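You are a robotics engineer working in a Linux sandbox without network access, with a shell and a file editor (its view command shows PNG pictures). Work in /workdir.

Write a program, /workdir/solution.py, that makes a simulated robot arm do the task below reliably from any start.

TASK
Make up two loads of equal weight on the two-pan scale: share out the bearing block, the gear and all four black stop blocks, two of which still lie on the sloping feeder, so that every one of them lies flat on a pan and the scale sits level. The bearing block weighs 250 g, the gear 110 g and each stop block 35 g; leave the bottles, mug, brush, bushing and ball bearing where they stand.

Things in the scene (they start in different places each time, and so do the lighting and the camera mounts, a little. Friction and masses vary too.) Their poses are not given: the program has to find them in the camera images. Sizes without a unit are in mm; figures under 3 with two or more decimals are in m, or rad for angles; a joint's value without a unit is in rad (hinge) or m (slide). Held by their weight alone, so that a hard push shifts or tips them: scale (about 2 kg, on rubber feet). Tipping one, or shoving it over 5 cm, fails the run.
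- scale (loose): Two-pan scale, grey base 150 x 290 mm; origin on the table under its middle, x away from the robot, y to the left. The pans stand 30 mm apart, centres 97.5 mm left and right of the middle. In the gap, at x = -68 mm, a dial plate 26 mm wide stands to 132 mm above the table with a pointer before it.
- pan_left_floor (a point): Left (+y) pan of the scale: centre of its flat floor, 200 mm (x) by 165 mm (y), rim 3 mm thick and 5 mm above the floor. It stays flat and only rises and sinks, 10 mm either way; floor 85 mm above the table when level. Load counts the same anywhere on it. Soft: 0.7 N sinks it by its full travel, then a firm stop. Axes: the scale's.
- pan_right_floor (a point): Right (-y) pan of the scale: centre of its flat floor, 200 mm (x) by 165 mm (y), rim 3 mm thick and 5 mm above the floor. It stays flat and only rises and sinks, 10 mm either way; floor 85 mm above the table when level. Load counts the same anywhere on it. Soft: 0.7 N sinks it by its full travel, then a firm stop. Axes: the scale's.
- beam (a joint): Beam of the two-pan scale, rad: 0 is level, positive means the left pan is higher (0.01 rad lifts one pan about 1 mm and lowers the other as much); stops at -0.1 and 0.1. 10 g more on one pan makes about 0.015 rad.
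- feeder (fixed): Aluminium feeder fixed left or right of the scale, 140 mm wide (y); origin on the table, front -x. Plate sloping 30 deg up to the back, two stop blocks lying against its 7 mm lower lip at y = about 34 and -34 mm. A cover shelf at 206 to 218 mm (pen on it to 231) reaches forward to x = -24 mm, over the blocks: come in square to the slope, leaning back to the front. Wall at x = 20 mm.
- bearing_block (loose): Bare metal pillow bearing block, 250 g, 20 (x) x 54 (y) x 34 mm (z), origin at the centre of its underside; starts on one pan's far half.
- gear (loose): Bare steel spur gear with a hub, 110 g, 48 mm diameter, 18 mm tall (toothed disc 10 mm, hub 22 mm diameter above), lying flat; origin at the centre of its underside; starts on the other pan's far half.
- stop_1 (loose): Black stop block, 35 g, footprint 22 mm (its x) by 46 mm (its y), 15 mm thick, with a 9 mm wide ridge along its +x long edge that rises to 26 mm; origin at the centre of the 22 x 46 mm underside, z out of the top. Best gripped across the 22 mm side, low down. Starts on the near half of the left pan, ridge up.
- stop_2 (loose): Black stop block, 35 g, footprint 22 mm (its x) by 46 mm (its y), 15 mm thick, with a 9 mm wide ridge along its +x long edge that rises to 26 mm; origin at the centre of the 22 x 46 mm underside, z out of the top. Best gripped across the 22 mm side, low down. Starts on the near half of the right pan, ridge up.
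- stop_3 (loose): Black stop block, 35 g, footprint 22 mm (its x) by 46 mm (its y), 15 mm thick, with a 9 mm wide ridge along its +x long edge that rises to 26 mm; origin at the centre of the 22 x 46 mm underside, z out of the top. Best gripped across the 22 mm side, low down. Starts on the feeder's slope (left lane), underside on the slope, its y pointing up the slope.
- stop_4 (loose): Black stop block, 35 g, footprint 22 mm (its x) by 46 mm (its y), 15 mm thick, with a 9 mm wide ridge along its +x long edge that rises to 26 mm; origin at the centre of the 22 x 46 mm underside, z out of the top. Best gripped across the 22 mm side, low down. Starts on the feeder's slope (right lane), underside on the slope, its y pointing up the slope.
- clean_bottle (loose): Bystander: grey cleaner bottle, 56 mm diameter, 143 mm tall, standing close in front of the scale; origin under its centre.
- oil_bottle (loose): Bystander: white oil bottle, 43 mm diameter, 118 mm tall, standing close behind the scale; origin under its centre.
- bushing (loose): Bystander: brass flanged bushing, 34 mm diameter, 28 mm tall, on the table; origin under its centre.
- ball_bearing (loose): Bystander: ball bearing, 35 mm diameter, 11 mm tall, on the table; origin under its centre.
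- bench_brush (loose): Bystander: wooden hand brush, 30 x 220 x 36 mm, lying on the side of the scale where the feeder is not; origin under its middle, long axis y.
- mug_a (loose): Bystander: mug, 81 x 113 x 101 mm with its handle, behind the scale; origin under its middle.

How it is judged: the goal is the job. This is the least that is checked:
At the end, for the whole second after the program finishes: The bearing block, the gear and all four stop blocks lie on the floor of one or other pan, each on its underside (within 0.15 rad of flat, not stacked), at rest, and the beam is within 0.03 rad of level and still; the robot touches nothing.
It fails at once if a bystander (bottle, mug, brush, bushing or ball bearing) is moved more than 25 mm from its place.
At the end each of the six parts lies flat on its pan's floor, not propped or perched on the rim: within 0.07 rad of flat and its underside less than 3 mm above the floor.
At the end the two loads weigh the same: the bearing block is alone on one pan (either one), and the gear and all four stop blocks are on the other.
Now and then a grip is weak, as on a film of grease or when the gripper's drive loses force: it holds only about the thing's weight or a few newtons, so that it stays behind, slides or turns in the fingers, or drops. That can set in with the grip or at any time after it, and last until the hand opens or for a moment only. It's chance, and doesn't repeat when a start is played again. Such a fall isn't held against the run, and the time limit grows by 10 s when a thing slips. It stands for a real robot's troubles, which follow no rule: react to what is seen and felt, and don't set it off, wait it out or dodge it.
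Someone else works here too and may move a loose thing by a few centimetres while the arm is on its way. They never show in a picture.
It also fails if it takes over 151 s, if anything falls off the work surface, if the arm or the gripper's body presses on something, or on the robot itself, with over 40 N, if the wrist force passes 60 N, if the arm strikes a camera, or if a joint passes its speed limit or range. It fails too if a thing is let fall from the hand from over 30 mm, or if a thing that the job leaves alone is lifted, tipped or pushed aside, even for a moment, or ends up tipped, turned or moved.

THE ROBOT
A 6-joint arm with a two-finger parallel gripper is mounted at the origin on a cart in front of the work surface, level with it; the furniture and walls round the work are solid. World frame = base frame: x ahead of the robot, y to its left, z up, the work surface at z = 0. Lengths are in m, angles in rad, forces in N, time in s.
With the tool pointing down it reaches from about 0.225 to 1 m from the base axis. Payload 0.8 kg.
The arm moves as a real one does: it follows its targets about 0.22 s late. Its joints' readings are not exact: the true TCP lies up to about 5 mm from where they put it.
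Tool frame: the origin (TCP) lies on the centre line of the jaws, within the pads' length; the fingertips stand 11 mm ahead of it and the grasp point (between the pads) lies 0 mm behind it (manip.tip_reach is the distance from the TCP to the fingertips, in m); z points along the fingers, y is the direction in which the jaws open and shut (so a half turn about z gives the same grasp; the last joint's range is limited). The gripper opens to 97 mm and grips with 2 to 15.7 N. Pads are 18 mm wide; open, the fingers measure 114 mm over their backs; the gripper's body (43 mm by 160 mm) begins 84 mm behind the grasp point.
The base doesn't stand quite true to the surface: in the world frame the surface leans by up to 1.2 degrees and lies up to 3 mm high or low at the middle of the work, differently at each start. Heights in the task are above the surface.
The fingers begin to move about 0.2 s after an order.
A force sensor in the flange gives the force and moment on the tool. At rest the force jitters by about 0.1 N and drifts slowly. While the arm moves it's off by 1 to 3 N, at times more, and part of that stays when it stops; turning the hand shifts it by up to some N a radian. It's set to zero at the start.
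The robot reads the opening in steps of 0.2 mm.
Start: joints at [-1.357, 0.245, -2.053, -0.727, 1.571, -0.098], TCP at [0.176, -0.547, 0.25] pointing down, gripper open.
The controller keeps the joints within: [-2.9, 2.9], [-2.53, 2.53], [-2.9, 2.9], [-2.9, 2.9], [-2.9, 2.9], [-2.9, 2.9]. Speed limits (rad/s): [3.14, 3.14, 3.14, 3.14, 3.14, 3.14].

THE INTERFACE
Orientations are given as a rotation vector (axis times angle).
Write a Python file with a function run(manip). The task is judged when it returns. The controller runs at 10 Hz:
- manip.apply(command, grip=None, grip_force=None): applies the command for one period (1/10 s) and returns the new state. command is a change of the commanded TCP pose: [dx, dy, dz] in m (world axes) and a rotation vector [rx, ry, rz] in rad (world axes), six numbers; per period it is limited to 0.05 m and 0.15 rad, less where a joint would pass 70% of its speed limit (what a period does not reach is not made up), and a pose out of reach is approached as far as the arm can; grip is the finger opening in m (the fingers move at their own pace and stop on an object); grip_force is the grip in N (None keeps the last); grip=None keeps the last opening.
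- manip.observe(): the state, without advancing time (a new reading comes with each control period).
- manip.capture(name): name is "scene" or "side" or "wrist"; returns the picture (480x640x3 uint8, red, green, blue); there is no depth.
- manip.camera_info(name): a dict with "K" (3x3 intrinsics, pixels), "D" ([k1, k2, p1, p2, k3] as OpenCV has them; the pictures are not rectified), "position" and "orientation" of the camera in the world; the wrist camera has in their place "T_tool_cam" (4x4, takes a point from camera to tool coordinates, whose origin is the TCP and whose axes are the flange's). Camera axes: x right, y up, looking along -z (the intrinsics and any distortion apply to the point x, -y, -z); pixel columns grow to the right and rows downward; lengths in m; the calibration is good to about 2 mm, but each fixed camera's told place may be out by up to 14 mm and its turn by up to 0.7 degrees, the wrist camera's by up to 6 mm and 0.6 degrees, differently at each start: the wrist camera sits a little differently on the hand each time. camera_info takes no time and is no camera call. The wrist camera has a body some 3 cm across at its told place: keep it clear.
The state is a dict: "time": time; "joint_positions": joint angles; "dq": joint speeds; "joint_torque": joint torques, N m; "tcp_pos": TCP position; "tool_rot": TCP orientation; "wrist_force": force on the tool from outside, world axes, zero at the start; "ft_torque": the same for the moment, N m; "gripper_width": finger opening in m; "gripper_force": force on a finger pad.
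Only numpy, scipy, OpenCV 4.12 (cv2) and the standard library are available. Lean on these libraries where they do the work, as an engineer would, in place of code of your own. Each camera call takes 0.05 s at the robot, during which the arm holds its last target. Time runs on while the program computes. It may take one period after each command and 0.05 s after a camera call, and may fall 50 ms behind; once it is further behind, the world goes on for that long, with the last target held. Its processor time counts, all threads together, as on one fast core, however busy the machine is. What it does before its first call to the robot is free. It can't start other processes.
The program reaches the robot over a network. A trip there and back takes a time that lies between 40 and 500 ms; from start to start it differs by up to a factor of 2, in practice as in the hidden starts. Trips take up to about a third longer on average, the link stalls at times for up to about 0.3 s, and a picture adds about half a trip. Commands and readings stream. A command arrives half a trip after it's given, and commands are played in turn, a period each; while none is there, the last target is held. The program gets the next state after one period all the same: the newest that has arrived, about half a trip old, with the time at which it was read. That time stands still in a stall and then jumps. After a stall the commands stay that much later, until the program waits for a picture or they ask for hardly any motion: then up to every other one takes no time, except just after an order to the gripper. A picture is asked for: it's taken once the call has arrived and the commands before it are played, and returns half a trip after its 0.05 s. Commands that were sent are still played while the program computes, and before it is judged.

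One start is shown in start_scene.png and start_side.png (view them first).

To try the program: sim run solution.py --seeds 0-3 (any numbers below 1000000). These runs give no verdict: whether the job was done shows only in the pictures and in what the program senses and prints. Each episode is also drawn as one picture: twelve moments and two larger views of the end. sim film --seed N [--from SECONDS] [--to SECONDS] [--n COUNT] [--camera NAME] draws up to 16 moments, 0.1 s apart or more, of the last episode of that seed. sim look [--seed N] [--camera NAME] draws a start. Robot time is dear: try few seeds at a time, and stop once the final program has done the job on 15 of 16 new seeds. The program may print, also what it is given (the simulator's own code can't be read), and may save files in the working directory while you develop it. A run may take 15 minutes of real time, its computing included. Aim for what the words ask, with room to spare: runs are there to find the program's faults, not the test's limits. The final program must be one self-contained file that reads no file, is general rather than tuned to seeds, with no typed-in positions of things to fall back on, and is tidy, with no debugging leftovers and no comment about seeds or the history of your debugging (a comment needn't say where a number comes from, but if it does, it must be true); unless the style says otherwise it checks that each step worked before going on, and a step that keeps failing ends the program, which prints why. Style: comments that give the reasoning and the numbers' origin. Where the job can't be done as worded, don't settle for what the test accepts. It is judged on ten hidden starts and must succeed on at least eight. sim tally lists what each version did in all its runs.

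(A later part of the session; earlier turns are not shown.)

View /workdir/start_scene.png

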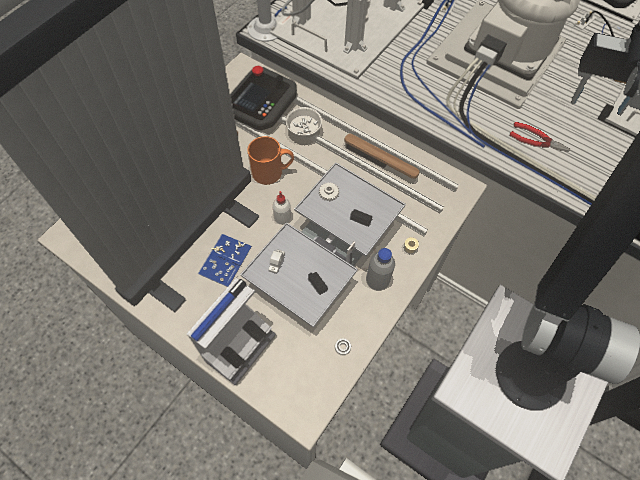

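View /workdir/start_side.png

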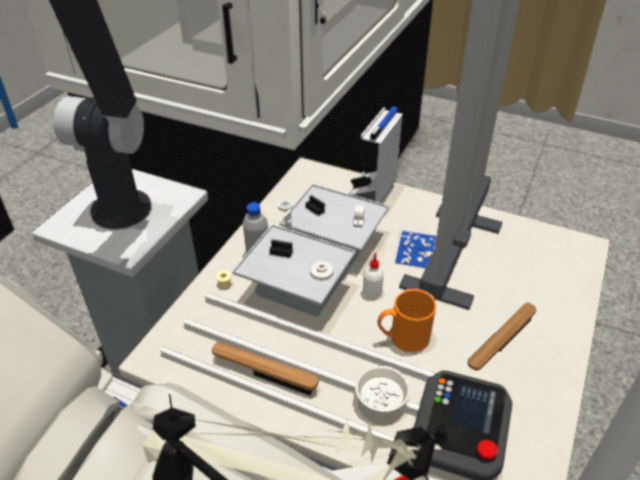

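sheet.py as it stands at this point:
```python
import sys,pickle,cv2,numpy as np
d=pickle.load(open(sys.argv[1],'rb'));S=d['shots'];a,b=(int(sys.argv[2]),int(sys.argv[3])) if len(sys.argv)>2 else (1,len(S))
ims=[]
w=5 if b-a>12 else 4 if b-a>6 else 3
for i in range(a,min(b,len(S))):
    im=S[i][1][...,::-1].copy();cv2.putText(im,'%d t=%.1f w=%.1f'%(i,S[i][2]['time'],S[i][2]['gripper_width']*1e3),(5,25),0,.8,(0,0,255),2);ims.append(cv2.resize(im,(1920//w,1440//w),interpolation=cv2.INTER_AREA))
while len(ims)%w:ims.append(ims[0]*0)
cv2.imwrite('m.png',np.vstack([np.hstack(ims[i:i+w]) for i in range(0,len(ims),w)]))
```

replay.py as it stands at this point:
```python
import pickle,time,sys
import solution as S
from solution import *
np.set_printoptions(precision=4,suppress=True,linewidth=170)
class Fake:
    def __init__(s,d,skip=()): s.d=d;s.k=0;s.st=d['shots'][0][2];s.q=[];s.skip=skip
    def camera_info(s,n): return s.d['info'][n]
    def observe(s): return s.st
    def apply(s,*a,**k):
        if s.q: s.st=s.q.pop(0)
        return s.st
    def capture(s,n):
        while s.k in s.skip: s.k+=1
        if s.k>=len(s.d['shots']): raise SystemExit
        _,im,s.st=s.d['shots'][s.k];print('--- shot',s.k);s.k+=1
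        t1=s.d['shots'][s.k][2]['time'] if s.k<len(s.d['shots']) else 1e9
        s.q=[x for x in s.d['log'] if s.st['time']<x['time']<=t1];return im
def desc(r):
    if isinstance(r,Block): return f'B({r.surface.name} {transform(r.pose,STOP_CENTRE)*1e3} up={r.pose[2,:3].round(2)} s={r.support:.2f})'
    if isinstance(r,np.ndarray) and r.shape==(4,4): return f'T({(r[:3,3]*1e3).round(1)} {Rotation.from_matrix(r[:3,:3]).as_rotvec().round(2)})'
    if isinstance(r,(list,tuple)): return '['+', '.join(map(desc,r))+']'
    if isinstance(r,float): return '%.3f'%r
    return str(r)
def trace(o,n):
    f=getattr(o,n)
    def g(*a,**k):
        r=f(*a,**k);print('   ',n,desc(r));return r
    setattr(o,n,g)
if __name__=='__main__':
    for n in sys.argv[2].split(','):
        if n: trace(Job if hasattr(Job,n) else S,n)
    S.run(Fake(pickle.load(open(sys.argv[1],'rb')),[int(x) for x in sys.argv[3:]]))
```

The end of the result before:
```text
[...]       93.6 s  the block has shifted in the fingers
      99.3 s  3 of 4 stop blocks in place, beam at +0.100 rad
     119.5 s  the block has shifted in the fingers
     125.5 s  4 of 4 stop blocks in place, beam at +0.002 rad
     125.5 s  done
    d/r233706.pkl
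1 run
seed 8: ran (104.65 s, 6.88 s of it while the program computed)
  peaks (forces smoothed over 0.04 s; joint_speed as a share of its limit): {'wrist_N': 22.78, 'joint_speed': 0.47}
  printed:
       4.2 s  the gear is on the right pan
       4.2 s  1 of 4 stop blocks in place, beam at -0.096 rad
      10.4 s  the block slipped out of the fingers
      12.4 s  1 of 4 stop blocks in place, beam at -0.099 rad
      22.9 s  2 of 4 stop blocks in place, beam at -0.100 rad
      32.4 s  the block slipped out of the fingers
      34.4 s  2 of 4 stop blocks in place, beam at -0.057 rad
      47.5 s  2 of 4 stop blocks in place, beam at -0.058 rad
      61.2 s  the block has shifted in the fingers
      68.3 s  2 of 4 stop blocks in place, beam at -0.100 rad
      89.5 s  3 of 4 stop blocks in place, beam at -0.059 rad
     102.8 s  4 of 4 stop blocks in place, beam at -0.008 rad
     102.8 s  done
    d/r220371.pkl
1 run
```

```bash
cd /workdir; cat > forces.py <<'E'
import pickle,sys,numpy as np
from scipy.ndimage import median_filter
d=pickle.load(open(sys.argv[1],'rb'));L=d['log'];F=np.array([s['wrist_force'] for s in L]);dev=np.linalg.norm(F-median_filter(F,(41,1)),axis=1)
for s,e,f in zip(L,dev,F-median_filter(F,(41,1))):
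    if e>5:print('%.2f'%s['time'],(s['tcp_pos']*1e3).round(),'%.1f %.1f'%(s['gripper_width']*1e3,s['gripper_force']),f.round(1))
E
python3 sheet.py d/r233706.pkl 13 38; cp m.png m0.png; python3 sheet.py d/r220371.pkl 8 24; for f in r233706 r220371; do python3 forces.py d/$f.pkl;  python3 replay.py d/$f.pkl look_again,next_block,plan_grasp,plan_place,look_in_hand,find_small_bystander 2>&1| cut -c1-170 | sed -n '/shot 8/,$p' | grep -v "^ *[0-9.]* s .*in place"; done
```

View /workdir/m0.png

View /workdir/m.png

```text
96.55 [557. -83.  89.] 45.9 15.0 [-3.4  1.5 15.8]
96.64 [557. -83.  89.] 45.9 15.0 [-4.3  1.4 20. ]
96.74 [558. -84.  89.] 45.9 15.0 [-5.8  1.  21.9]
96.84 [558. -84.  89.] 45.9 15.0 [-5.5  1.7 22.4]
96.94 [558. -84.  89.] 45.9 15.0 [-5.7  1.2 22.2]
97.30 [555. -84.  84.] 57.8 2.0 [ 2.5 -1.6  4.9]
97.44 [555. -84.  84.] 57.8 3.4 [ 7.3 -3.1  7.6]
97.47 [554. -84.  84.] 57.8 3.0 [ 6.5 -2.3  6.8]
--- shot 8
    plan_grasp [0.071, T([ 512.7 -318.    65.3] [ 2.92 -0.15  1.06]), T([-3.2 -1.5 18.1] [2.13 2.13 0.19]), 0.022, 0.044]
    next_block B(feeder [ 516.6071 -318.3963   58.4451] up=[-0.01  0.5   0.87] s=1.00)
    plan_grasp [0.071, T([ 512.7 -318.    65.3] [ 2.92 -0.15  1.06]), T([-3.2 -1.5 18.1] [2.13 2.13 0.19]), 0.022, 0.044]
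--- shot 9
    look_again B(feeder [ 519.703  -320.9345   58.5338] up=[-0.01  0.5   0.87] s=1.00)
    plan_grasp [0.071, T([ 515.8 -320.5   65.4] [ 2.92 -0.14  1.06]), T([-3.2 -1.5 18.1] [2.13 2.13 0.19]), 0.022, 0.044]
    plan_place [T([571.   69.6 104.3] [-3.12  0.08 -0.26]), 1]
--- shot 10
    look_in_hand T([-2.6  0.2 16.9] [2.14 2.13 0.2 ])
--- shot 11
--- shot 12
    plan_grasp [0.148, T([ 481.2 -315.3   46.3] [2.01 1.83 0.49]), T([-0.  -1.5 17. ] [2.22 2.22 0.  ]), 0.022, 0.044]
    next_block B(feeder [ 484.4451 -315.6085   40.6211] up=[ 0.5  -0.    0.87] s=0.67)
--- shot 13
  45.1 s  the block is no longer where it was
--- shot 14
--- shot 15
--- shot 16
    plan_grasp [0.292, T([ 471.7 -198.5   14.3] [-2.94 -0.63 -0.51]), T([-6.7 -1.5 18.2] [2.03 2.03 0.36]), 0.022, 0.044]
    next_block B(table [ 471.6593 -198.3494    5.4039] up=[-0.02 -0.    1.  ] s=0.75)
--- shot 17
    look_again B(table [ 468.2525 -197.8795    2.8948] up=[ 1.   -0.    0.01] s=0.99)
    find_small_bystander []
    plan_grasp [0.426, T([ 468.3 -197.9    8. ] [-2.6   1.68  0.12]), T([11.  -0.   5.8] [ 2.14  0.   -2.3 ]), 0.046, 0.068]
  55.2 s  there is no room for the hand
--- shot 18
--- shot 19
    plan_grasp [0.286, T([ 469.7 -198.6   14.1] [-2.94 -0.63 -0.51]), T([-6.6 -1.5 18.2] [2.03 2.03 0.36]), 0.022, 0.044]
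    next_block B(table [ 469.6784 -198.5131    5.1588] up=[-0.02 -0.    1.  ] s=0.70)
--- shot 20
    look_again B(table [ 470.2381 -198.5962    5.5217] up=[ 1.   -0.    0.01] s=0.98)
    find_small_bystander []
  63.4 s  there is no room to grip the block
--- shot 21
--- shot 22
    plan_grasp [0.291, T([ 470.  -198.5   12.2] [-2.94 -0.62 -0.51]), T([-6.7 -1.5 18.2] [2.03 2.03 0.36]), 0.022, 0.044]
    next_block B(table [ 469.9264 -198.4186    3.2542] up=[-0.02 -0.    1.  ] s=0.71)
--- shot 23
    look_again B(table [ 470.2055 -198.7189    4.8863] up=[ 1.   -0.    0.01] s=0.98)
    find_small_bystander []
  71.8 s  there is no room to grip the block
--- shot 24
--- shot 25
    plan_grasp [0.290, T([ 470.2 -198.4   12.2] [-2.94 -0.62 -0.51]), T([-6.7 -1.5 18.2] [2.03 2.03 0.36]), 0.022, 0.044]
    next_block B(table [ 470.0747 -198.2559    3.2455] up=[-0.02 -0.    1.  ] s=0.72)
--- shot 26
    look_again B(table [ 470.4144 -198.7019    5.2976] up=[ 1.   -0.    0.01] s=0.98)
    find_small_bystander []
    plan_grasp [0.916, T([ 470.5 -198.8   12.9] [ 2.63 -1.71 -0.  ]), T([10.4 -0.   9.3] [-2.24 -0.    2.21]), 0.046, 0.058]
--- shot 27
    look_again B(table [ 469.7283 -198.6782    5.9452] up=[ 1.   -0.    0.01] s=0.97)
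    plan_grasp [0.915, T([ 469.8 -198.7   13.6] [ 2.63 -1.71 -0.  ]), T([10.4 -0.   9.2] [-2.23 -0.    2.21]), 0.046, 0.058]
    plan_place [T([553.7 -82.9  87.3] [-3.13  0.09 -0.  ]), -1]
--- shot 28
    look_in_hand T([11.4  0.1  3.4] [-2.14  0.    2.3 ])
  93.6 s  the block has shifted in the fingers
    plan_place [T([554.8 -80.8  82.4] [-3.12  0.07  0.13]), -1]
--- shot 29
    look_in_hand T([11.3  0.2  3.1] [-2.11  0.01  2.32])
--- shot 30
    plan_grasp [1.539, T([547.2 -81.6  90.8] [ 2.9  -0.07  1.2 ]), T([ 7.6 -0.  20.8] [-2.91  0.    1.19]), 0.046, 0.068]
    next_block B(-1 [556.8006 -81.9059  83.0369] up=[1.   0.01 0.01] s=1.00)
--- shot 31
    look_again B(-1 [556.1589 -84.3573  80.3138] up=[1.   0.01 0.01] s=0.96)
    plan_grasp [1.537, T([546.6 -84.1  88. ] [ 2.9  -0.06  1.2 ]), T([ 7.6  0.  20.8] [ 2.91 -0.   -1.19]), 0.046, 0.068]
--- shot 32
    look_again B(-1 [556.3995 -83.6212  87.8745] up=[0.98 0.02 0.21] s=0.97)
    plan_grasp [0.332, T([555.2 -83.6  93.3] [-3.13  0.09 -0.14]), T([-9.5  0.   8.3] [-0.   1.7 -0. ]), 0.046, 0.068]
--- shot 33
    look_again B(-1 [559.088  -82.7382  86.4812] up=[1.   0.01 0.01] s=0.97)
    plan_grasp [1.544, T([549.5 -82.4  94.2] [ 2.9  -0.07  1.2 ]), T([ 7.6 -0.  20.7] [-2.91 -0.    1.19]), 0.046, 0.068]
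--- shot 34
    look_again B(-1 [557.7945 -84.2723  83.823 ] up=[1.   0.01 0.01] s=0.97)
    plan_grasp [1.542, T([548.2 -83.9  91.5] [ 2.9  -0.07  1.2 ]), T([ 7.6 -0.  20.7] [-2.91 -0.    1.19]), 0.046, 0.068]
    plan_place [T([498.2  92.3 101.5] [-2.87  0.07  1.19]), 1]
--- shot 35
    look_in_hand T([11.7 -0.1 19.1] [-3.03  0.02  0.79])
 119.5 s  the block has shifted in the fingers
    plan_place [T([489.   90.6 103.4] [-3.02  0.09  0.81]), 1]
--- shot 36
    look_in_hand T([12.4 -0.1 19.4] [-3.01  0.02  0.87])
--- shot 37
 125.5 s  done
44.11 [468. -56. 104.] 33.6 3.0 [5.7 1.5 0.3]
44.23 [469. -56. 104.] 33.8 3.4 [6.7 1.6 0.1]
44.28 [469. -56. 104.] 33.8 3.4 [6.4 1.5 0.3]
64.37 [514. 163.  97.] 45.9 15.0 [-3.1 -1.9 14.6]
64.46 [515. 164.  97.] 45.9 15.0 [-5.  -2.3 20.8]
64.59 [516. 164.  97.] 45.9 15.0 [-5.  -1.1 21.4]
64.67 [516. 164.  96.] 45.9 15.0 [-5.  -1.3 22.6]
64.77 [516. 164.  96.] 45.9 15.0 [-5.2 -0.9 22.5]
--- shot 8
    look_again B(feeder [ 581.8957 -250.5602   64.6918] up=[-0.02  0.5   0.87] s=1.00)
    plan_grasp [0.064, T([ 577.9 -250.6   71.5] [-2.95  0.04 -1.07]), T([-3.2 -1.5 18.1] [2.13 2.13 0.19]), 0.022, 0.044]
    plan_place [T([ 540.5 -115.7  101.9] [-3.12 -0.1  -0.24]), -1]
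--- shot 9
    look_in_hand T([-3.2 -1.5 18.1] [2.13 2.13 0.19])
  32.4 s  the block slipped out of the fingers
--- shot 10
    plan_grasp [0.034, T([489.4 -92.7 106.3] [ 3.09 -0.52 -0.  ]), T([-0.2  1.5 17.1] [-2.21  2.21 -0.02]), 0.022, 0.044]
    next_block B(-1 [489.271  -92.7161  99.6656] up=[-0.    0.01  1.  ] s=0.87)
    plan_grasp [0.034, T([489.4 -92.7 106.3] [ 3.09 -0.52 -0.  ]), T([-0.2  1.5 17.1] [-2.21  2.21 -0.02]), 0.022, 0.044]
--- shot 11
    look_again B(-1 [491.0172 -93.0888 101.1672] up=[-0.01  0.01  1.  ] s=0.87)
    plan_grasp [0.034, T([491.1 -93.1 107.8] [ 3.09 -0.52 -0.  ]), T([-0.3  1.5 17.1] [-2.21  2.21 -0.02]), 0.022, 0.044]
    plan_place [T([468.4 -57.4 104.4] [ 2.28 -2.14 -0.  ]), -1]
--- shot 12
    look_in_hand T([ 0.3  0.3 15.6] [-2.22  2.21 -0.03])
--- shot 13
    plan_grasp [1.027, T([ 536.8 -104.5  107. ] [ 2.1   1.88 -0.48]), T([-11.7   0.    6.7] [0.   1.13 0.  ]), 0.046, 0.058]
    next_block B(-1 [ 536.0608 -110.0429   98.7532] up=[ 0.64 -0.02 -0.77] s=1.00)
--- shot 14
    look_again B(-1 [ 535.8963 -110.0187   99.2774] up=[ 0.64 -0.02 -0.77] s=1.00)
    plan_grasp [1.026, T([ 536.7 -104.5  107.5] [ 2.11  1.88 -0.48]), T([-11.7   0.    6.7] [0.   1.14 0.  ]), 0.046, 0.058]
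--- shot 15
    look_again B(-1 [ 537.2367 -111.2938  100.1766] up=[ 0.64 -0.02 -0.77] s=0.97)
    plan_grasp [1.025, T([ 538.1 -105.8  108.4] [ 2.12  1.87 -0.48]), T([-11.7   0.    6.7] [0.   1.14 0.  ]), 0.046, 0.058]
    plan_place [T([500.8 169.1  92.4] [-1.9  -2.03 -0.41]), 1]
--- shot 16
    look_in_hand T([-11.3  -0.1   1.1] [-0.    0.94  0.  ])
  61.2 s  the block has shifted in the fingers
    plan_place [T([508.3 163.3  88.1] [-1.78 -1.91 -0.57]), 1]
--- shot 17
    look_in_hand T([-10.1   0.1  -1.7] [-0.01  0.89  0.01])
--- shot 18
    plan_grasp [1.684, T([515.  177.3  92. ] [ 1.82 -1.71  0.74]), T([ 7.8 -0.  20.7] [-2.9 -0.   1.2]), 0.046, 0.068]
    next_block B(1 [515.4181 167.6911  84.366 ] up=[ 1.   -0.02  0.  ] s=1.00)
--- shot 19
    look_again B(1 [513.5552 165.1741  83.0518] up=[ 1.   -0.01 -0.  ] s=0.98)
    plan_grasp [1.688, T([513.1 174.8  90.6] [ 1.82 -1.7   0.74]), T([ 7.8 -0.  20.7] [-2.9  -0.    1.21]), 0.046, 0.068]
--- shot 20
    look_again B(1 [515.9294 163.7618  85.3173] up=[ 1.   -0.01 -0.  ] s=0.93)
    plan_grasp [1.693, T([515.6 173.4  92.9] [ 1.81 -1.71  0.73]), T([ 7.8 -0.  20.6] [-2.9  -0.    1.21]), 0.046, 0.068]
    plan_place [T([529.6 -21.2 105.1] [-1.82  1.72  0.77]), -1]
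--- shot 21
    look_in_hand T([10.3  0.3 20.7] [ 2.81  0.01 -1.39])
--- shot 22
--- shot 23
    plan_grasp [0.064, T([ 573.  -322.6   69.4] [ 2.94 -0.04  1.07]), T([-3.2 -1.5 18.1] [2.13 2.13 0.19]), 0.022, 0.044]
    next_block B(feeder [ 576.9627 -322.6802   62.5938] up=[-0.    0.5   0.87] s=1.00)
    plan_grasp [0.064, T([ 573.  -322.6   69.4] [ 2.94 -0.04  1.07]), T([-3.2 -1.5 18.1] [2.13 2.13 0.19]), 0.022, 0.044]
--- shot 24
    look_again B(feeder [ 579.2227 -321.1534   64.7855] up=[-0.01  0.5   0.87] s=1.00)
    plan_grasp [0.063, T([ 575.3 -321.    71.6] [ 2.94 -0.04  1.07]), T([-3.2 -1.5 18.1] [2.13 2.13 0.19]), 0.022, 0.044]
    plan_place [T([ 536.1 -118.1   97.6] [-3.12 -0.11 -0.25]), -1]
--- shot 25
    look_in_hand T([-2.5  0.3 16.8] [2.13 2.13 0.2 ])
--- shot 26
 102.8 s  done
```

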